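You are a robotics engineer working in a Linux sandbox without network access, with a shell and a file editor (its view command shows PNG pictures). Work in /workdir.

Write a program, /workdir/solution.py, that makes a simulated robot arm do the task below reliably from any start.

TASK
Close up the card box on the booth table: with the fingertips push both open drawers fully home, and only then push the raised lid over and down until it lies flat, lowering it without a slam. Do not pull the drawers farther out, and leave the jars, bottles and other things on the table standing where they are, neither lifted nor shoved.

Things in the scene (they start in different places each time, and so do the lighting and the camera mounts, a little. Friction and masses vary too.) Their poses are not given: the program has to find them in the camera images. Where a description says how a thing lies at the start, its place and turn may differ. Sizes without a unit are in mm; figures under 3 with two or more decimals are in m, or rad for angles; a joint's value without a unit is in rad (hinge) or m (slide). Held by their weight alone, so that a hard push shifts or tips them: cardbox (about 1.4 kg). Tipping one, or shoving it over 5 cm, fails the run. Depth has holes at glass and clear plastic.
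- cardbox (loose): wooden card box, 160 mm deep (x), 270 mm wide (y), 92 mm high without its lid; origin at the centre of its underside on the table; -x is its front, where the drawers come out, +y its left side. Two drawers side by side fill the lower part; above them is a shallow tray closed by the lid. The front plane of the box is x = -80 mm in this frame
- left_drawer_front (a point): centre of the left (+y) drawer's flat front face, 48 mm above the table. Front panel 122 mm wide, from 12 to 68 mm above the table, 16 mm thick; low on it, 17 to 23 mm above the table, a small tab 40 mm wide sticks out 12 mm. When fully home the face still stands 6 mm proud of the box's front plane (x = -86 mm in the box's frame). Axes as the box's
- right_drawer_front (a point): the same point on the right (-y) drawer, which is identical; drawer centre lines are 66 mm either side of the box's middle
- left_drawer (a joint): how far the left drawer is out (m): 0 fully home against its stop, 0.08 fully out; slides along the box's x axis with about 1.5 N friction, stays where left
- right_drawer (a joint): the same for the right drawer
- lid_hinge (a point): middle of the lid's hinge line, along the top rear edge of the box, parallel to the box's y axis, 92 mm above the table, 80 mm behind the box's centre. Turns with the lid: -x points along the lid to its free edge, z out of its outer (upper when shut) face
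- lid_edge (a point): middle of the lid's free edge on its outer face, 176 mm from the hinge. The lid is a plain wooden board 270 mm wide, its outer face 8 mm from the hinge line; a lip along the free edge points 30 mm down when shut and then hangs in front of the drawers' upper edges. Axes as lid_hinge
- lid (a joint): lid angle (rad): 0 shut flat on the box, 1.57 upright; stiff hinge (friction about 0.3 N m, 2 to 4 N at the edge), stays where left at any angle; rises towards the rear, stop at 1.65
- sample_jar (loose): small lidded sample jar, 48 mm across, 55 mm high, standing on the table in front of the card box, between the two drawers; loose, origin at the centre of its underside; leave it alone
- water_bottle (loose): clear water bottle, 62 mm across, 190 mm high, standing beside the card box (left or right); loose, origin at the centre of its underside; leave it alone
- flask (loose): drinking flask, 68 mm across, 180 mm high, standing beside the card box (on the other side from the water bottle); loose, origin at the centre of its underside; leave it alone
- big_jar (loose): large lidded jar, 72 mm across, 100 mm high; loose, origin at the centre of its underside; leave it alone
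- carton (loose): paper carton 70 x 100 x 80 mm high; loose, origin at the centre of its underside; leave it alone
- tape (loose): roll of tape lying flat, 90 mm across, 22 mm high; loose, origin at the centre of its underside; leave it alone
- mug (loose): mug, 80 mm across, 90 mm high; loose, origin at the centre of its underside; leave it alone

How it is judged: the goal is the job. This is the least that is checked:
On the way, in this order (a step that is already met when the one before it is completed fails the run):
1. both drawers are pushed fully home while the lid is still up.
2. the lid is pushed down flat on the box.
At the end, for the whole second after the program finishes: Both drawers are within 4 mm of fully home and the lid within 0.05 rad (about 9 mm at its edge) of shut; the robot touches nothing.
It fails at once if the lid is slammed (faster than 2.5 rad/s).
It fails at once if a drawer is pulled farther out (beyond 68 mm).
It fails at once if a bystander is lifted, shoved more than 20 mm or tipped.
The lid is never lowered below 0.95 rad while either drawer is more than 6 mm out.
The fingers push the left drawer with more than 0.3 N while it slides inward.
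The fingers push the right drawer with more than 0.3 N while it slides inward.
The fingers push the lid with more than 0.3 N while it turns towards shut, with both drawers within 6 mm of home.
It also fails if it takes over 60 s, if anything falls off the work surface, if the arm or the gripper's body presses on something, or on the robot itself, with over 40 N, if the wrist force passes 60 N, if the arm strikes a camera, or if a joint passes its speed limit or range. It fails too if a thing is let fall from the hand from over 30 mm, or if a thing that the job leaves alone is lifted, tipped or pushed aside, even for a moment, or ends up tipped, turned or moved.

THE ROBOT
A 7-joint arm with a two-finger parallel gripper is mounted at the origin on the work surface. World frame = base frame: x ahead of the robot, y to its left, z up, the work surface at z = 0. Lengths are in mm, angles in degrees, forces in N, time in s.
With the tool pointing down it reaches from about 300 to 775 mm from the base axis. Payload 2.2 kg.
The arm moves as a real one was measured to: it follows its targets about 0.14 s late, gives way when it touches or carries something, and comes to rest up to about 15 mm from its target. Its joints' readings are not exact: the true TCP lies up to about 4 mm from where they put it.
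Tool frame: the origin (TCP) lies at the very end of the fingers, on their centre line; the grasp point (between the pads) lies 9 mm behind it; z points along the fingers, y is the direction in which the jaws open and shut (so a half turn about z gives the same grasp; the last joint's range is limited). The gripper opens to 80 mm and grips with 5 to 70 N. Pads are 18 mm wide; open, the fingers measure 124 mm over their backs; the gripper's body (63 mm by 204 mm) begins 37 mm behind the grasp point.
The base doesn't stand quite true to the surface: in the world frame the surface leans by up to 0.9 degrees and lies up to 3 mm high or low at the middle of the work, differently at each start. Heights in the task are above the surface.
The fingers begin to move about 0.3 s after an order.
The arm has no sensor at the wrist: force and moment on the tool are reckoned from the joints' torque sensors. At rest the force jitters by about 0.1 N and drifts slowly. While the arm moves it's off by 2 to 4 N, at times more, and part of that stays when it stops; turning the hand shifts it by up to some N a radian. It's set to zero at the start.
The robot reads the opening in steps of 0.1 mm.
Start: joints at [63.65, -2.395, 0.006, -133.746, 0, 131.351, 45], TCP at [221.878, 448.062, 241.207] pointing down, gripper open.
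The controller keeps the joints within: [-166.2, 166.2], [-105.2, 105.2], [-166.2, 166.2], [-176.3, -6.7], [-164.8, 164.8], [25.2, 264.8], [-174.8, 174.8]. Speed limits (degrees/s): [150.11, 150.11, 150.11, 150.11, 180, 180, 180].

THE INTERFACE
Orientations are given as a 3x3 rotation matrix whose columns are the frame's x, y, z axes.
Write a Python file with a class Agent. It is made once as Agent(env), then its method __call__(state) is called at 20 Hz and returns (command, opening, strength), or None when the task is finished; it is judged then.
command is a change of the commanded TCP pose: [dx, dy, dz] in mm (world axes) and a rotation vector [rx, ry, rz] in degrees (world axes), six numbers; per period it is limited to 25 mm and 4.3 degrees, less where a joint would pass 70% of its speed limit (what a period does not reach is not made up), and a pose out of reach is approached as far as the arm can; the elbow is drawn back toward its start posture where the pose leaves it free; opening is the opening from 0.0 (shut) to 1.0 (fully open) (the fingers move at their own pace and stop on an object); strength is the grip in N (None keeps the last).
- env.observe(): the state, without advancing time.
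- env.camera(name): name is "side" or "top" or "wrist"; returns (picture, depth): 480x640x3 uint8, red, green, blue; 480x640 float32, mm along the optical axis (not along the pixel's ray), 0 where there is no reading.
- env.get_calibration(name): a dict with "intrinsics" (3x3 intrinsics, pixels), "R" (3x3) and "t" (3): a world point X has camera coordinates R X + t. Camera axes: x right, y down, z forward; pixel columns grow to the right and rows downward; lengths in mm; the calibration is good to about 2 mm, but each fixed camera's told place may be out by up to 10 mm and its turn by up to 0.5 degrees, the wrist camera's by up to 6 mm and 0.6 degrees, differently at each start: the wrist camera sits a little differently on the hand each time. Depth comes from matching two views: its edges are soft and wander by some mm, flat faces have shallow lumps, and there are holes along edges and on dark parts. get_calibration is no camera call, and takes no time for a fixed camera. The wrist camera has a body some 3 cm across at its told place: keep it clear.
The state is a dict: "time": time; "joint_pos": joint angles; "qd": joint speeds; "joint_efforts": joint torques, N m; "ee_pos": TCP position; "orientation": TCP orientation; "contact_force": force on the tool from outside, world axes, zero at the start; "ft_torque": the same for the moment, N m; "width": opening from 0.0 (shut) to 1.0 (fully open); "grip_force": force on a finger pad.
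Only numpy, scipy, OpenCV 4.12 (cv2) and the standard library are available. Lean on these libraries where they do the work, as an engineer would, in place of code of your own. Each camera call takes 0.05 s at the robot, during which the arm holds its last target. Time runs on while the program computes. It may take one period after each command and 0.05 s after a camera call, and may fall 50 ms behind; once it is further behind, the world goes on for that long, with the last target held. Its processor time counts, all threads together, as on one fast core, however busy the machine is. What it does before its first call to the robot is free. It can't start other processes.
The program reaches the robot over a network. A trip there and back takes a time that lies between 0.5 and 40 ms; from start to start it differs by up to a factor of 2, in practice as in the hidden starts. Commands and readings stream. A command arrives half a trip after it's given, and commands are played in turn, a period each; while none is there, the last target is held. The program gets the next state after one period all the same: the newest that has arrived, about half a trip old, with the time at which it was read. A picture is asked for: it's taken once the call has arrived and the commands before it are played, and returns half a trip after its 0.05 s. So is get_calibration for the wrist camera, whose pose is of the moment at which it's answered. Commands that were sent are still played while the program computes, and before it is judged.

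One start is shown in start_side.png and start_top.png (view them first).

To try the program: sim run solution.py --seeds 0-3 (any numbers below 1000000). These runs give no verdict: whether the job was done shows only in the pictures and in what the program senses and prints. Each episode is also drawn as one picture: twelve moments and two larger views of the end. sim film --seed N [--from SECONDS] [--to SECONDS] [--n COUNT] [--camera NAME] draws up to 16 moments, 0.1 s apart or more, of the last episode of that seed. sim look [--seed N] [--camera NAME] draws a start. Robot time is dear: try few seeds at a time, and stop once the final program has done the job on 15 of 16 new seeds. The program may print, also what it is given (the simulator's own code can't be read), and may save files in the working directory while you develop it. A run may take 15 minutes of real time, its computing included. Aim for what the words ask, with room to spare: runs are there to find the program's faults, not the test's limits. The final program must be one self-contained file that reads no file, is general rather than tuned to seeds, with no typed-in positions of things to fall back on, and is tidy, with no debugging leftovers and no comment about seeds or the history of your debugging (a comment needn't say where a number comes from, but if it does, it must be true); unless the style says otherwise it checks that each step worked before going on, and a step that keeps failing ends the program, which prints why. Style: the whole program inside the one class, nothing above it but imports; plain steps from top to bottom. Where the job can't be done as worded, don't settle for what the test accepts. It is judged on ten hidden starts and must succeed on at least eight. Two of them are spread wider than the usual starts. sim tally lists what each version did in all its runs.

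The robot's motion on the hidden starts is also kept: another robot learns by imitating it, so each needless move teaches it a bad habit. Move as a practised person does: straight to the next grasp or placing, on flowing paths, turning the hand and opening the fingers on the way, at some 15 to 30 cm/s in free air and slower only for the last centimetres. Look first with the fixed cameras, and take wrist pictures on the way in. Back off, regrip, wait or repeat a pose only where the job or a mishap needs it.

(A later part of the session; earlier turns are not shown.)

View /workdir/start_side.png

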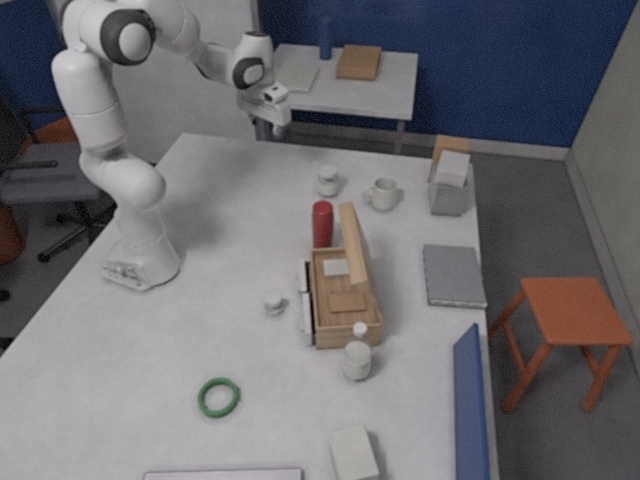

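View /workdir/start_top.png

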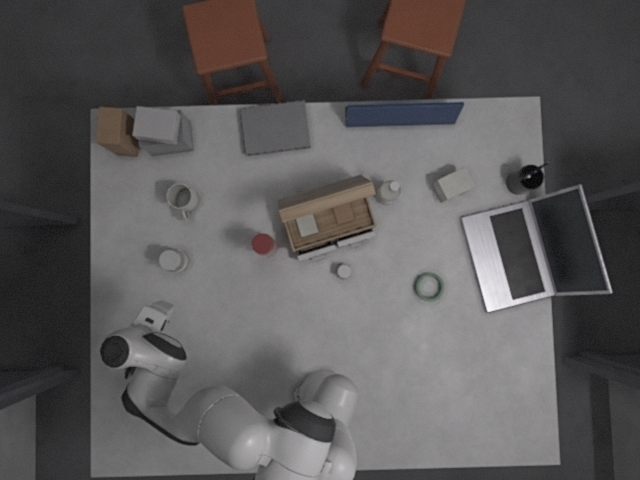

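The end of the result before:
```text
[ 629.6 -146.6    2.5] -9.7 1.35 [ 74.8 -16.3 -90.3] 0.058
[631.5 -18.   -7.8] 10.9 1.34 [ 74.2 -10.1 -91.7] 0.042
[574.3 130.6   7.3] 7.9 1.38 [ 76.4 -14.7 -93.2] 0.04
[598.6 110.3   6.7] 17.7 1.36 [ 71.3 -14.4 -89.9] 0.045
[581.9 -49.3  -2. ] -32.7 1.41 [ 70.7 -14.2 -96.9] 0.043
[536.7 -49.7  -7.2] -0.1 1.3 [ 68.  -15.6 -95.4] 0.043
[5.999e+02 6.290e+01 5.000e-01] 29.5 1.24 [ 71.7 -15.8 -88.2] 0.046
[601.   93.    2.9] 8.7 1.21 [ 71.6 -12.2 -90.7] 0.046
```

```bash
cd /workdir; sim run dev.py --seeds 2-4
cat > tr.py <<'E'
import pickle,sys,numpy as np
from scipy.spatial.transform import Rotation as Rot
np.set_printoptions(suppress=True,linewidth=200,precision=1)
log,pics=pickle.load(open(f'data/{sys.argv[1]}.pkl','rb'))
for st,p,tr,o,y in log[::2]:
    R=Rot.from_euler('z',y).as_matrix()
    print(f"{st['time']:.2f}",(p[:3]-o)@R,(st['ee_pos']-o)@R,'F',st['contact_force']@R,'trim',tr[:3]@R,tr[3:]@R,st['joint_pos'].round()[[2,4,5]],abs(st['qd']).max().round())
E
```

```text
seed 2: ran (11.27 s)
  peaks (forces smoothed over 0.04 s; joint_speed as a share of its limit): {'wrist_N': 9.56, 'joint_speed': 0.4}
  printed:
    box [574.3 130.6   7.3] 7.9 lid 1.38
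     t 2.0083 shift [-7.7 -0.4 -4.3] -0.28 out [29.6 52. ]
     jar -4.6
     t 5.1583 shift [ 3.7 -0.5 -0.1] -0.36 out [-0.2 -0. ]
     lid 0.007 edge x -94.1
    Done: both drawers are home and the lid is shut.
    q5 range -5.0 7.0 q4 -153.0 -99.0 file r574_130
seed 3: ran (17.37 s)
  peaks (forces smoothed over 0.04 s; joint_speed as a share of its limit): {'wrist_N': 7.82, 'joint_speed': 0.46}
  printed:
    box [598.6 110.3   6.7] 17.7 lid 1.36
     t 2.2083 shift [ 3.6 -0.8 -5.8] -0.59 out [47.5 34.3]
     jar -9.7
     t 5.2083 shift [ 35.4   0.3 -13.5] 0.35 out [29.7 30.5]
    Drawers still out: left 29.7 mm, right 30.5 mm.
     t 8.2667 shift [ 5.7  0.9 14.2] 0.67 out [29.5  1.3]
    Drawers still out: left 29.5 mm, right 1.3 mm.
     t 11.2167 shift [ 3.1  0.  -0.1] 0.02 out [-0.6  1.9]
     lid 0.004 edge x -96.1
    Done: both drawers are home and the lid is shut.
    q5 range -5.0 9.0 q4 -148.0 -80.0 file r598_110
seed 4: ran (17.37 s)
  peaks (forces smoothed over 0.04 s; joint_speed as a share of its limit): {'wrist_N': 9.51, 'joint_speed': 0.38}
  printed:
    box [581.9 -49.3  -2. ] -32.7 lid 1.41
     t 2.3583 shift [8.1 0.7 5.3] 0.57 out [41.  33.2]
     jar 8.8
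     t 5.2167 shift [32.  -1.  -0.4] -1.25 out [29.2 27.2]
    Drawers still out: left 29.2 mm, right 27.2 mm.
     t 8.1667 shift [ 2.3 -0.3  1.5] -0.25 out [-0.  27.8]
    Drawers still out: left -0.0 mm, right 27.8 mm.
     t 11.1667 shift [2.3 0.6 0.3] 0.42 out [-0.5 -0.4]
     lid 0.002 edge x -88.2
    Done: both drawers are home and the lid is shut.
    q5 range -7.0 7.0 q4 -150.0 -88.0 file r581_-49
seed 2 drawn, picture: /workdir/pics/film_13_2.png
seed 3 drawn, picture: /workdir/pics/film_13_3.png
seed 4 drawn, picture: /workdir/pics/film_13_4.png
3 run
```

```bash
cd /workdir; python3 tr.py r574_130; python3 tr.py r581_-49 | tail -48; sim film --seed 4 --from 11 --to 17.3 --n 16 --camera side
```

View /workdir/pics/film_13_4.png

```text
0.00 [-304.9  361.5  233.7] [-305.5  362.8  233.6] F [0. 0. 0.] trim [0. 0. 0.] [ 0. -0. -0.] [  0.  -0. 131.] 0.0
0.21 [-302.4  356.1  233.7] [-305.4  362.8  233.6] F [-0.1 -0.   0. ] trim [ 0.1 -0.2  0. ] [ 0. -0. -0.] [  0.   0. 131.] 0.0
0.31 [-297.   344.3  234. ] [-304.8  361.8  233.2] F [-0.6  0.8  0. ] trim [ 0.2 -0.6  0.1] [ 0.  -0.  -0.1] [ -0.  -0. 131.] 2.0
0.41 [-289.   326.6  234.3] [-301.2  357.2  231.4] F [-0.8  1.2  0.6] trim [ 0.2 -1.2  0.5] [ 0.1 -0.1 -0.2] [ -0.  -0. 131.] 6.0
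0.51 [-278.2  303.1  234.7] [-293.5  346.8  228.5] F [-1.   1.4  0.3] trim [-0.1 -2.4  1.6] [ 0.2 -0.2 -0.4] [ -1.   0. 131.] 10.0
0.61 [-266.6  277.6  235.1] [-282.5  329.4  226.7] F [ 0.6  1.2 -0.9] trim [-1.1 -4.1  3.4] [ 0.4 -0.3 -0.5] [ -2.   0. 131.] 15.0
0.71 [-255.   252.2  235.6] [-269.4  305.5  227.2] F [ 0.8  1.5 -0.5] trim [-2.5 -5.9  5.2] [ 0.6 -0.6 -0.7] [ -4.   0. 131.] 19.0
0.81 [-243.4  226.7  236. ] [-256.5  277.8  230. ] F [-0.2 -0.1 -0.5] trim [-4.3 -7.3  6.6] [ 0.7 -0.9 -0.8] [ -5.  -0. 131.] 24.0
0.91 [-231.8  201.3  236.5] [-245.1  248.6  233.7] F [ 0.1 -0.6 -1.1] trim [-6.2 -7.9  7.3] [ 0.7 -1.1 -0.9] [ -6.  -1. 131.] 25.0
1.01 [-220.2  175.8  236.9] [-235.6  219.9  237.1] F [-0.2 -1.   0.6] trim [-7.6 -7.7  7.3] [ 0.7 -1.3 -1. ] [ -8.  -1. 131.] 24.0
1.11 [-208.6  150.3  237.4] [-227.4  192.5  239.3] F [-1.9 -1.5  1.4] trim [-8.4 -6.9  6.7] [ 0.6 -1.5 -1. ] [ -9.  -2. 131.] 24.0
1.21 [-196.9  124.9  237.8] [-219.   166.5  240.5] F [-1.1  0.2  1.1] trim [-8.3 -5.9  5.9] [ 0.5 -1.5 -1. ] [-10.  -3. 131.] 25.0
1.31 [-185.3   99.4  238.3] [-209.7  141.4  240.6] F [-1.2  0.3  0.6] trim [-7.6 -5.   5.1] [ 0.4 -1.6 -1. ] [-11.  -3. 132.] 25.0
1.41 [-173.7   74.   238.1] [-199.2  116.7  240.2] F [-0.  -0.1 -0.5] trim [-6.5 -4.2  4.5] [ 0.3 -1.6 -1.1] [-12.  -4. 132.] 26.0
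1.51 [-162.4   49.1  234.6] [-188.6   91.9  240. ] F [-0.6 -1.2 -0.9] trim [-5.3 -3.6  4. ] [ 0.1 -1.5 -1.1] [-13.  -4. 132.] 25.0
1.61 [-152.7   27.8  226.6] [-179.3   66.8  239.9] F [-0.2 -1.   0.2] trim [-3.5 -3.   3.5] [-0.1 -1.4 -1.1] [-14.  -5. 132.] 25.0
1.71 [-146.1   13.4  215.1] [-170.7   42.8  238.1] F [-2.3 -0.8 -0. ] trim [-1.2 -2.6  2.5] [-0.4 -1.3 -1.1] [-16.  -5. 133.] 23.0
1.81 [-142.     4.3  200.3] [-163.1   22.4  232. ] F [-1.7 -2.3 -0.5] trim [ 1.6 -2.1  0.8] [-0.7 -1.  -1.2] [-17.  -5. 135.] 18.0
1.91 [-140.2    0.4  182.9] [-156.3    7.7  220.9] F [-1.  -1.8  1.3] trim [ 4.3 -1.3 -1.2] [-0.9 -0.7 -1.3] [-17.  -5. 136.] 25.0
2.01 [-133.1   -1.5  173.2] [-142.8   -1.9  209.3] F [-0.4 -1.2  0.8] trim [ 6.6 -0.4 -3.2] [-1.  -0.4 -1.3] [-17.  -5. 139.] 32.0
2.16 [-139.3   -2.3  157.6] [-137.1   -5.7  182.5] F [-1.  -1.7  0.3] trim [ 7.9  0.7 -4.7] [-0.8 -0.2 -1.4] [-17.  -4. 142.] 28.0
2.26 [-149.5   -3.2  140.8] [-135.5   -4.9  167.1] F [-2.1 -0.9  1.2] trim [ 8.3  1.5 -4.9] [-0.5 -0.2 -1.3] [-17.  -3. 144.] 24.0
2.36 [-159.4   -4.   124. ] [-136.2   -3.3  151.9] F [-0.4 -1.1  1.5] trim [ 7.5  1.8 -4.3] [-0.2 -0.2 -1.2] [-16.  -3. 146.] 25.0
2.46 [-165.6   -4.5  106.8] [-141.7   -2.   135.5] F [-0.4 -1.3 -0.3] trim [ 5.4  1.6 -3.8] [ 0.  -0.2 -1. ] [-16.  -2. 149.] 30.0
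2.56 [-167.    -4.6   91.1] [-150.7   -1.5  118.6] F [-0.4 -0.1 -1.1] trim [ 2.9  1.1 -3.4] [ 0.3 -0.3 -0.8] [-15.  -0. 152.] 33.0
2.66 [-167.    -4.6   78.3] [-159.5   -1.7  102.8] F [-1.  -1.6  0.4] trim [ 1.   0.4 -3.1] [ 0.4 -0.3 -0.5] [-14.   1. 156.] 31.0
2.76 [-167.    -4.6   68. ] [-165.4   -2.7   89. ] F [ 0.2 -0.8  1. ] trim [ 0.4 -0.1 -3.2] [ 0.5 -0.4 -0.3] [-13.   3. 158.] 25.0
2.86 [-165.9   -4.6   59.8] [-168.    -3.7   77.3] F [-0.9 -1.3  0.1] trim [ 0.5 -0.4 -3.4] [ 0.5 -0.4 -0.2] [-12.   5. 161.] 20.0
2.96 [-160.9   -4.6   56.1] [-169.1   -4.6   67.2] F [-0.7 -0.8 -1. ] trim [ 1.  -0.4 -3.7] [ 0.5 -0.4 -0.1] [-11.   6. 163.] 17.0
3.06 [-154.1   -4.6   56. ] [-169.7   -5.6   59. ] F [-1.5 -1.9 -0.8] trim [ 1.9 -0.3 -3.8] [ 0.5 -0.4  0. ] [-10.   7. 164.] 14.0
3.16 [-147.2   -4.6   56. ] [-166.5   -6.1   54.6] F [-1.4 -1.8 -0.5] trim [ 3.4  0.1 -3.5] [ 0.5 -0.5  0.1] [ -9.   7. 164.] 10.0
3.26 [-140.3   -4.6   56. ] [-158.7   -6.1   54. ] F [-1.4 -2.2 -0.2] trim [ 5.   0.5 -3. ] [ 0.5 -0.5  0.1] [ -9.   7. 164.] 13.0
3.36 [-133.4   -4.6   56. ] [-148.9   -5.8   55.1] F [-0.2 -1.7  0.5] trim [ 5.9  0.8 -2.7] [ 0.5 -0.3  0.1] [ -9.   7. 164.] 14.0
3.46 [-126.5   -4.6   56. ] [-141.8   -5.7   55.4] F [-1.6 -2.3  0.4] trim [ 6.6  1.  -2.6] [ 0.5 -0.1  0.2] [ -8.   7. 163.] 13.0
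3.56 [-119.7   -4.6   56. ] [-135.3   -5.5   55.5] F [-2.1 -2.6  0.6] trim [ 7.3  1.3 -2.5] [ 0.5 -0.   0.3] [ -8.   7. 163.] 14.0
3.66 [-113.1   -4.6   56. ] [-128.3   -5.4   55.7] F [-2.6 -2.8  0.6] trim [ 8.1  1.5 -2.4] [0.5 0.1 0.4] [ -8.   7. 162.] 14.0
3.76 [-107.    -4.6   56. ] [-121.8   -5.3   55.8] F [-4.9 -2.6  1.7] trim [ 8.9  1.7 -2.3] [0.5 0.1 0.5] [ -7.   7. 161.] 13.0
3.86 [-101.6   -4.6   56. ] [-115.6   -5.2   55.8] F [-4.8 -2.2  2.6] trim [ 9.8  1.8 -2.3] [0.4 0.1 0.5] [ -7.   7. 160.] 13.0
3.96 [-97.1  -4.6  56. ] [-109.2   -5.1   55.8] F [-5.  -2.4  2.5] trim [10.6  1.9 -2.2] [0.4 0.  0.6] [ -7.   7. 159.] 12.0
4.06 [-93.8  -4.6  56. ] [-103.    -5.    55.8] F [-3.7 -3.2  2.1] trim [11.2  2.  -2.2] [ 0.3 -0.   0.7] [ -7.   7. 159.] 11.0
4.16 [-93.   -4.6  56. ] [-97.4  -4.9  55.8] F [-4.1 -3.6  2.9] trim [11.6  2.1 -2.2] [ 0.2 -0.   0.8] [ -7.   7. 158.] 9.0
4.26 [-93.7  -4.6  56.2] [-93.6  -4.4  55.8] F [-4.1 -2.6  3.3] trim [11.6  2.1 -2.1] [ 0.1 -0.1  0.9] [ -6.   7. 158.] 5.0
4.36 [-99.2  -4.6  58.4] [-91.7  -3.8  55.8] F [-3.4 -2.7  3.9] trim [11.4  1.9 -2. ] [ 0.  -0.1  0.9] [ -6.   7. 158.] 1.0
4.46 [-109.5   -4.6   64.3] [-91.7  -3.8  55.7] F [-3.6 -2.2  4.8] trim [10.9  1.7 -1.9] [-0.1 -0.1  0.9] [ -6.   6. 158.] 2.0
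4.56 [-120.5   -4.6   74.5] [-92.4  -3.8  55.4] F [ 0.8 -1.4  2.6] trim [ 9.2  1.6 -1.2] [-0.1 -0.1  0.9] [ -6.   6. 158.] 5.0
4.66 [-129.    -4.6   88.1] [-95.3  -3.7  55.7] F [ 1.5 -1.4  1.2] trim [5.7 1.3 0.9] [-0.1 -0.2  0.7] [ -6.   6. 158.] 9.0
4.76 [-134.5   -4.6  104.7] [-101.5   -4.    60.9] F [ 1.6 -1.1 -0.8] trim [0.9 1.2 4.5] [-0.1 -0.2  0.5] [ -6.   5. 158.] 22.0
4.86 [-137.6   -4.6  122.7] [-110.    -3.6   73.5] F [ 1.2 -1.7 -1.3] trim [-4.1  1.   8.7] [-0.1 -0.3  0.2] [ -6.   4. 157.] 36.0
4.96 [-139.2   -4.6  141.4] [-118.5   -2.7   93.8] F [-0.5 -1.8 -1.4] trim [-8.3  0.6 12.5] [-0.1 -0.4  0. ] [ -6.   3. 154.] 47.0
5.06 [-139.9   -4.6  160.5] [-126.    -1.7  119.1] F [-0.8 -1.3 -1.7] trim [-11.5  -0.   14.7] [-0.1 -0.5 -0.2] [ -6.   2. 151.] 50.0
5.16 [-143.5   -4.7  180.5] [-136.4   -1.2  145.9] F [-0.2 -1.6  0. ] trim [-13.4  -1.   15. ] [-0.2 -0.6 -0.3] [ -6.   1. 147.] 48.0
5.31 [-142.5   -3.3  198.7] [-144.3   -1.2  179.3] F [-1.3 -0.8 -0.1] trim [-13.5  -1.9  13.8] [-0.3 -0.6 -0.4] [ -6.   0. 143.] 32.0
5.41 [-140.3   -1.8  211.1] [-146.8   -2.   195.6] F [-2.2 -0.6  0.9] trim [-12.8  -2.5  12.1] [-0.5 -0.5 -0.5] [ -6.  -0. 141.] 24.0
5.51 [-131.    -0.8  224.8] [-146.5   -2.   209.3] F [-2.3 -1.1 -0. ] trim [-11.8  -2.8  10.1] [-0.7 -0.4 -0.5] [ -6.  -1. 140.] 17.0
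5.61 [-114.1   -0.2  240.4] [-144.3   -1.5  220. ] F [-2.2 -0.7 -0.7] trim [-10.6  -2.9   8.5] [-0.8 -0.3 -0.6] [ -5.  -1. 140.] 11.0
5.71 [-91.7  -0.  256.9] [-137.6   -0.9  230.6] F [-2.7 -1.9 -0.3] trim [-8.6 -2.8  7.6] [-0.9 -0.2 -0.6] [ -5.  -2. 140.] 14.0
5.81 [-67.9  -0.  271.5] [-123.6   -0.6  245.4] F [-2.6 -1.2 -0.3] trim [-5.5 -2.8  7.2] [-1.  -0.1 -0.7] [ -5.  -2. 140.] 25.0
5.91 [-42.7  -0.  282.8] [-104.6   -1.1  264.6] F [-2.9  0.1  0. ] trim [-1.5 -2.5  6.3] [-1.1  0.  -0.7] [ -5.  -2. 139.] 36.0
6.01 [-16.9   0.  290.5] [-81.7  -1.6 283.2] F [-2.  -0.1  0.3] trim [ 3.  -2.2  4.4] [-1.2  0.3 -0.7] [ -5.  -2. 138.] 45.0
6.11 [  8.7   0.  294.8] [-55.8  -2.  297.1] F [-1.5 -0.2  0.3] trim [ 7.4 -1.7  1.5] [-1.3  0.6 -0.5] [ -5.  -2. 137.] 51.0
6.21 [ 33.3  -0.  296. ] [-27.6  -2.  304.2] F [-1.7 -1.6  0.8] trim [11.4 -1.3 -1.6] [-1.3  0.8 -0.4] [ -5.  -2. 136.] 57.0
6.31 [ 56.4   0.  295. ] [  1.7  -2.  304.8] F [-0.2 -3.6 -0.1] trim [14.6 -0.8 -4.1] [-1.3  1.  -0.1] [ -5.  -2. 135.] 60.0
6.41 [ 76.9  -0.  291.6] [ 30.8  -2.2 300.6] F [-1.3 -1.   0.2] trim [16.6 -0.3 -5.6] [-1.1  1.1  0.1] [ -5.  -2. 134.] 60.0
6.51 [ 90.7  -0.  285.5] [ 58.3  -2.6 293.6] F [-2.9 -2.2  0.1] trim [17.4  0.3 -5.7] [-0.7  1.1  0.3] [ -5.  -2. 133.] 57.0
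6.61 [ 96.4  -0.  277.6] [ 81.9  -2.8 284.9] F [-1.8 -0.3 -0.1] trim [17.3  1.  -4.6] [-0.3  1.1  0.4] [ -4.  -2. 132.] 46.0
6.71 [ 96.4  -0.  266.3] [ 98.9  -2.2 275.1] F [ 0.3 -1.7 -0.8] trim [16.   1.6 -2.7] [0.1 1.  0.4] [ -4.  -2. 132.] 29.0
6.81 [ 92.3  -0.  256. ] [107.2  -1.8 264.6] F [ 1.4 -1.6  0.4] trim [13.6  2.1 -0.1] [0.5 0.8 0.5] [ -4.  -1. 132.] 15.0
6.91 [ 84.4  -0.  251.1] [108.1  -1.2 255.3] F [ 0.  -0.8 -0.4] trim [10.8  2.4  2.2] [0.8 0.5 0.5] [ -3.  -1. 132.] 6.0
7.01 [ 74.6  -0.  250. ] [106.6  -0.4 249.7] F [-0.  -1.4  1.3] trim [7.2 2.5 3.6] [1.  0.2 0.5] [ -3.  -1. 133.] 11.0
7.11 [ 64.2  -0.  248.5] [102.5   0.5 245.3] F [-0.3 -1.5  0.3] trim [2.6 2.5 4.9] [ 1.2 -0.1  0.5] [ -3.  -1. 134.] 20.0
7.21 [ 52.6  -0.  245.7] [ 94.    1.2 242.9] F [-1.1 -0.3  0.8] trim [-2.5  2.2  6.5] [ 1.3 -0.3  0.5] [ -3.  -0. 136.] 29.0
7.31 [ 39.4   0.  241.2] [ 81.1   1.4 242.3] F [-0.9 -1.1  0.3] trim [-7.2  1.9  7.9] [ 1.3 -0.5  0.5] [ -3.  -0. 137.] 35.0
7.41 [ 25.9   0.  235.1] [ 64.8   1.3 242.2] F [ 2.4  0.1 -0.5] trim [-11.    1.6   8.8] [ 1.3 -0.6  0.5] [ -3.  -0. 138.] 37.0
7.51 [ 12.9  -0.  227.7] [ 47.5   0.8 240.4] F [ 1.5 -0.3 -1.7] trim [-13.9   1.4   8.9] [ 1.3 -0.7  0.4] [ -2.  -0. 138.] 36.0
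7.61 [  0.7   0.  219. ] [ 29.7   0.5 235.9] F [ 1.8 -1.3 -0.4] trim [-15.7   1.2   8.4] [ 1.3 -0.7  0.3] [ -2.  -0. 139.] 33.0
7.71 [-10.7   0.  209.2] [ 12.7   0.1 229. ] F [ 1.9 -1.7 -1.8] trim [-16.5   1.2   7.7] [ 1.3 -0.6  0.3] [ -2.  -0. 139.] 29.0
7.81 [-21.   -0.  198.4] [ -2.7  -0.1 220.2] F [ 0.9 -0.4 -1.4] trim [-16.4   1.2   7. ] [ 1.2 -0.6  0.1] [ -2.  -0. 140.] 25.0
7.91 [-30.3  -0.  186.6] [-16.2  -0.2 209.9] F [ 1.3 -1.9 -0.4] trim [-15.7   1.3   6.3] [ 1.2 -0.5  0. ] [ -2.  -0. 140.] 21.0
8.01 [-38.3   0.  174. ] [-27.7  -0.3 198.4] F [ 2.6 -2.   0.7] trim [-14.6   1.3   5.8] [ 1.1 -0.5 -0.1] [ -2.   0. 141.] 17.0
8.11 [-45.   0. 161.] [-38.3  -0.5 187.1] F [ 1.7 -1.   1.4] trim [-13.2   1.4   5.1] [ 1.1 -0.5 -0.2] [ -2.   0. 142.] 15.0
8.21 [-50.   -0.  148.4] [-48.   -0.8 177.1] F [ 0.9 -0.6  0.7] trim [-11.3   1.6   3.9] [ 1.1 -0.4 -0.3] [ -2.   0. 142.] 13.0
8.31 [-53.3  -0.  137.6] [-55.4  -0.9 166.9] F [ 0.3 -0.8  0.2] trim [-9.1  1.8  2. ] [ 1.  -0.4 -0.4] [ -2.   0. 143.] 9.0
8.41 [-55.3  -0.  128.9] [-60.1  -0.8 155.5] F [-0.4 -1.2  2. ] trim [-6.9  2.  -0.2] [ 1.  -0.3 -0.5] [ -2.   1. 143.] 11.0
8.51 [-56.7   0.  121.9] [-63.5  -0.7 143.4] F [-0.8 -1.9  1.5] trim [-4.6  2.2 -2.2] [ 1.  -0.2 -0.6] [ -2.   1. 144.] 13.0
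8.61 [-57.7   0.  116.3] [-64.6  -0.5 131.9] F [-1.6 -2.2  1.2] trim [-2.4  2.3 -3.5] [ 0.9 -0.2 -0.7] [ -1.   1. 145.] 14.0
8.71 [-58.4  -0.  111.8] [-65.   -0.4 121.7] F [-2.1 -2.   0.6] trim [-0.4  2.4 -3.9] [ 0.9 -0.3 -0.7] [ -1.   1. 147.] 12.0
8.81 [-58.8   0.  107.7] [-65.1  -0.4 113.5] F [-0.9 -3.1  0.7] trim [ 1.5  2.5 -3.6] [ 0.9 -0.4 -0.8] [ -1.   1. 148.] 9.0
8.91 [-58.9  -0.  103.6] [-65.   -0.4 107.8] F [-0.5 -2.3  0.7] trim [ 3.1  2.6 -2.9] [ 1.  -0.5 -0.9] [ -1.   1. 148.] 7.0
9.01 [-59.   -0.   99.6] [-64.6  -0.4 104. ] F [-0.7 -1.8  0.9] trim [ 4.5  2.7 -2.2] [ 1.  -0.5 -1. ] [ -1.   1. 149.] 5.0
9.11 [-59.1   0.   95.9] [-63.7  -0.5 101.4] F [-1.2 -1.3  1.1] trim [ 5.7  2.9 -1.7] [ 1.  -0.6 -1. ] [ -1.   1. 149.] 4.0
9.21 [-59.1   0.   94.7] [-62.7  -0.4  99.9] F [-4.4 -2.7  5.9] trim [ 6.7  3.  -1.8] [ 1.  -0.6 -1.1] [ -1.   1. 150.] 1.0
9.31 [-59.1   0.  100.6] [-62.5  -0.3  99.9] F [-5.4 -3.   6. ] trim [ 7.5  3.  -2.7] [ 0.9 -0.6 -1.1] [ -1.   1. 150.] 0.0
9.41 [-59.1  -0.  112.4] [-62.2  -0.2 100.1] F [-1.9 -2.4  0.1] trim [ 8.2  3.1 -3.9] [ 0.9 -0.6 -1.2] [ -1.   1. 150.] 1.0
9.51 [-59.1   0.  129. ] [-59.4  -0.1 102. ] F [-1.8 -2.8 -1.1] trim [ 8.5  3.1 -4.1] [ 0.9 -0.6 -1.3] [ -1.   1. 150.] 5.0
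9.61 [-59.1  -0.  145.6] [-54.4   0.2 106.3] F [-1.8 -2.1 -1. ] trim [ 7.7  3.1 -2.5] [ 0.9 -0.5 -1.3] [ -1.   1. 149.] 10.0
9.71 [-59.1   0.  157.4] [-50.5   0.6 115.1] F [-0.9 -1.7 -0.9] trim [5.8 3.  1.3] [ 0.9 -0.3 -1.3] [ -1.   1. 148.] 21.0
9.81 [-59.1   0.  163.3] [-48.1   1.  129.6] F [-1.5 -0.9 -1. ] trim [3.3 2.8 5.8] [ 0.8 -0.2 -1.3] [ -1.   1. 145.] 24.0
9.91 [-59.1   0.  164. ] [-48.    1.3 146.3] F [-0.8 -2.1 -2.4] trim [1.9 2.6 7.8] [ 0.8 -0.2 -1.3] [ -1.   1. 143.] 21.0
11.32 [-141.9  -21.6  194.7] [-143.6  -29.4  179.6] F [-1.1  4.3  0.2] trim [-13.7  -3.4  13.1] [ 0.5  0.  -0.9] [  0.   1. 141.] 24.0
11.43 [-141.   -13.3  207.1] [-146.2  -28.8  193. ] F [-1.1  4.3  0.8] trim [-12.9  -3.   11.1] [ 0.3  0.  -0.9] [  0.   1. 139.] 16.0
11.53 [-135.4   -7.1  218.6] [-148.6  -23.7  203.6] F [-1.2  3.6 -0.5] trim [-11.5  -2.2   9.2] [ 0.1 -0.  -0.9] [  1.   1. 139.] 12.0
11.62 [-121.8   -2.7  233. ] [-149.   -16.3  212.6] F [-1.2  4.6 -1.3] trim [-9.5 -1.2  8.3] [-0.2 -0.1 -0.8] [  1.  -0. 138.] 14.0
11.72 [-101.    -0.4  249.1] [-143.6   -9.2  223. ] F [-0.1  5.8 -1.5] trim [-7.  -0.3  7.8] [-0.4 -0.2 -0.7] [  2.  -2. 138.] 18.0
11.82 [-77.6  -0.  264.3] [-131.5   -4.1  238.2] F [-1.1  5.1 -1. ] trim [-4.   0.2  7.4] [-0.6 -0.2 -0.7] [  2.  -3. 137.] 27.0
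11.93 [-53.  -0. 277.] [-113.6   -0.5  257.2] F [-1.1  4.8 -0.5] trim [-0.   0.4  6.5] [-0.8 -0.2 -0.7] [  1.  -4. 136.] 35.0
12.03 [-27.5   0.  286.6] [-90.5   0.2 275.5] F [-1.2  5.7  0.2] trim [4.2 0.3 4.6] [-0.9 -0.1 -0.7] [  1.  -6. 135.] 41.0
12.12 [ -1.8   0.  292.7] [-63.8  -0.9 289.6] F [-1.7  5.3  0.2] trim [8.2 0.5 2.2] [-1.1 -0.  -0.6] [ -0.  -6. 134.] 47.0
12.22 [ 23.3  -0.  295.6] [-35.4  -2.1 297.9] F [-1.8  5.7 -0.3] trim [11.5  0.9 -0.3] [-1.3  0.1 -0.4] [ -1.  -7. 132.] 51.0
12.32 [ 47.3  -0.  295.8] [ -6.2  -3.1 300.8] F [-0.9  5.1  1.9] trim [14.   1.6 -2.2] [-1.4  0.2 -0.1] [ -1.  -7. 131.] 55.0
12.43 [ 69.5  -0.  294.1] [ 22.7  -3.6 299.4] F [-1.5  4.9 -0.3] trim [15.5  2.4 -3.3] [-1.4  0.2  0.1] [ -2.  -7. 130.] 57.0
12.53 [ 87.8  -0.  289.6] [ 49.9  -3.4 295.4] F [-0.7  5.3 -0.6] trim [16.2  3.3 -3.5] [-1.3  0.3  0.3] [ -2.  -7. 129.] 57.0
12.62 [ 98.3  -0.  282.7] [ 74.4  -2.7 289.9] F [-1.5  4.9  1. ] trim [16.1  4.  -2.9] [-1.1  0.4  0.4] [ -2.  -7. 128.] 52.0
12.72 [101.5   0.  274. ] [ 94.3  -1.9 282.7] F [0.3 4.5 1. ] trim [15.4  4.5 -1.6] [-0.7  0.4  0.4] [ -2.  -7. 127.] 39.0
12.82 [ 99.9  -0.  261.9] [107.3  -0.6 273.9] F [0.7 4.  0.5] trim [13.7  4.7 -0. ] [-0.3  0.5  0.5] [ -2.  -7. 126.] 22.0
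12.93 [ 94.3   0.  253.7] [111.7   0.5 263.7] F [-0.4  3.8  0.6] trim [11.4  4.6  1.9] [0.  0.5 0.5] [ -2.  -6. 126.] 10.0
13.03 [ 85.4   0.  250.9] [111.3   1.5 255.1] F [-0.1  4.   0.1] trim [8.6 4.3 3.3] [0.4 0.4 0.5] [ -2.  -6. 127.] 8.0
13.12 [ 75.5  -0.  250. ] [109.    3.  249.6] F [-0.4  4.4  0.7] trim [4.9 3.7 4.1] [0.7 0.3 0.5] [ -2.  -6. 128.] 13.0
13.22 [ 64.7  -0.  248.4] [103.6   4.5 245.3] F [0.5 4.6 0.8] trim [0.3 2.7 5.2] [0.9 0.2 0.5] [ -2.  -6. 129.] 23.0
13.32 [ 52.4   0.  245.5] [ 93.9   5.3 243.3] F [0.4 5.9 1. ] trim [-4.7  1.5  6.8] [1.1 0.1 0.3] [ -2.  -6. 131.] 31.0
13.43 [ 38.8   0.  240.8] [ 80.2   5.4 243.2] F [-0.1  5.8 -0.3] trim [-9.2  0.2  8.1] [1.2 0.  0.1] [ -1.  -6. 132.] 37.0
13.53 [ 25.2   0.  234.6] [ 63.5   4.8 243.1] F [ 2.   4.9 -1.2] trim [-12.7  -1.    8.6] [ 1.3 -0.  -0.2] [ -1.  -6. 133.] 38.0
13.62 [ 12.3  -0.  227.1] [ 45.8   3.9 240.9] F [ 2.2  6.1 -0.4] trim [-15.3  -2.    8.5] [ 1.3 -0.1 -0.5] [ -1.  -5. 134.] 37.0
13.72 [  0.2  -0.  218.5] [ 28.    2.8 236. ] F [ 2.5  6.8 -0.3] trim [-16.9  -2.8   7.9] [ 1.3 -0.  -0.7] [ -1.  -5. 135.] 33.0
13.82 [-11.1   0.  208.7] [ 11.2   1.7 228.9] F [ 3.1  6.2 -0.2] trim [-17.4  -3.3   7.1] [ 1.2  0.  -0.8] [ -1.  -5. 135.] 29.0
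13.93 [-21.3  -0.  197.9] [ -3.9   0.7 219.9] F [2.7 6.9 0.6] trim [-17.1  -3.5   6.3] [ 1.2  0.  -1. ] [ -0.  -4. 136.] 25.0
14.03 [-30.5  -0.  186.1] [-17.1  -0.1 209.4] F [1.8 5.7 2.6] trim [-16.3  -3.5   5.5] [ 1.1  0.  -1. ] [ -0.  -3. 136.] 20.0
14.12 [-38.5   0.  173.6] [-28.4  -0.6 197.9] F [1.6 6.2 1.1] trim [-15.1  -3.4   4.9] [ 1.   0.  -1.1] [  0.  -3. 137.] 17.0
14.22 [-45.1   0.  160.6] [-38.8  -1.8 186.7] F [1.2 7.  0.5] trim [-13.6  -3.    4.3] [ 1.   0.  -1.2] [  0.  -2. 138.] 16.0
14.32 [-50.1   0.  148.1] [-47.8  -3.8 176.3] F [0.6 5.5 1.1] trim [-11.8  -2.2   3.2] [ 0.9  0.  -1.1] [  1.  -2. 138.] 13.0
14.43 [-53.3  -0.  137.4] [-54.7  -5.  165.6] F [0.9 6.  1.5] trim [-9.8 -1.1  1.5] [ 0.9  0.1 -1.1] [  1.  -1. 139.] 8.0
14.53 [-55.3   0.  128.8] [-59.5  -5.  153.9] F [-1.2  5.7  2.9] trim [-7.7  0.1 -0.5] [ 0.9  0.1 -1. ] [  1.  -1. 140.] 10.0
14.62 [-56.7  -0.  121.8] [-62.5  -4.8 141.9] F [-1.2  5.1  3.2] trim [-5.6  1.3 -2.1] [ 0.9  0.1 -0.9] [  1.  -1. 141.] 12.0
14.72 [-57.7  -0.  116.3] [-63.3  -4.5 130.6] F [-0.7  4.8  1.9] trim [-3.7  2.4 -3.1] [ 0.9  0.1 -0.8] [  1.  -1. 142.] 13.0
14.82 [-58.4   0.  111.8] [-63.7  -4.3 120.7] F [-0.5  4.3  2.3] trim [-2.   3.4 -3.3] [ 1.   0.  -0.7] [  1.  -1. 143.] 10.0
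14.93 [-58.7   0.  107.7] [-63.8  -4.  113. ] F [-0.   4.   1.9] trim [-0.5  4.4 -2.9] [ 1.  -0.  -0.6] [  1.  -1. 144.] 8.0
15.03 [-58.9  -0.  103.6] [-63.8  -3.8 107.7] F [0.3 3.1 1.3] trim [ 0.8  5.3 -2.1] [ 1.  -0.1 -0.6] [  1.  -1. 144.] 6.0
15.12 [-59.   -0.   99.7] [-63.4  -3.4 104.3] F [0.8 2.8 1.4] trim [ 2.   6.2 -1.4] [ 1.1 -0.2 -0.5] [  1.  -1. 145.] 4.0
15.22 [-59.1   0.   95.9] [-62.7  -2.8 101.8] F [0.2 3.3 1.4] trim [ 2.9  6.9 -1.1] [ 1.1 -0.2 -0.4] [  1.  -1. 145.] 4.0
15.32 [-59.1   0.   94.8] [-61.8  -2.1  99.5] F [-6.6 -1.1 18.4] trim [ 3.6  7.4 -1.2] [ 1.1 -0.2 -0.3] [  1.  -1. 145.] 2.0
15.43 [-59.1   0.  100.6] [-60.9  -1.4  99.7] F [-2.4  2.   5. ] trim [ 4.1  7.8 -2. ] [ 1.  -0.2 -0.3] [  1.  -1. 145.] 1.0
15.53 [-59.1   0.  112.4] [-60.5  -1.   99.9] F [0.1 3.3 0.2] trim [ 4.5  8.  -3.2] [ 1.  -0.2 -0.2] [  1.  -1. 145.] 1.0
15.62 [-59.1   0.  129. ] [-58.5   0.3 101.6] F [-0.4  3.7 -0. ] trim [ 4.5  8.1 -3.3] [ 1.  -0.2 -0.2] [  1.  -1. 145.] 4.0
15.72 [-59.1   0.  145.6] [-55.    2.7 106. ] F [-0.2  4.1 -0.6] trim [ 3.7  7.5 -1.5] [ 0.9 -0.1 -0.1] [  1.  -1. 145.] 10.0
15.82 [-59.1   0.  157.4] [-52.1   4.5 115.5] F [-0.5  3.4 -0.5] trim [2.2 6.6 2.2] [ 0.8  0.1 -0.1] [  1.  -1. 143.] 20.0
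15.93 [-59.1   0.  163.3] [-50.3   5.3 130.8] F [ 0.7  4.2 -0.2] trim [0.1 5.3 6.5] [ 0.7  0.2 -0. ] [  1.  -1. 141.] 22.0
16.02 [-59.1   0.  164. ] [-50.3   5.1 147.9] F [-0.2  4.4 -0.6] trim [-1.   4.7  8.2] [0.7 0.2 0. ] [  1.  -1. 139.] 19.0
picture: /workdir/pics/part_0_4.png
```

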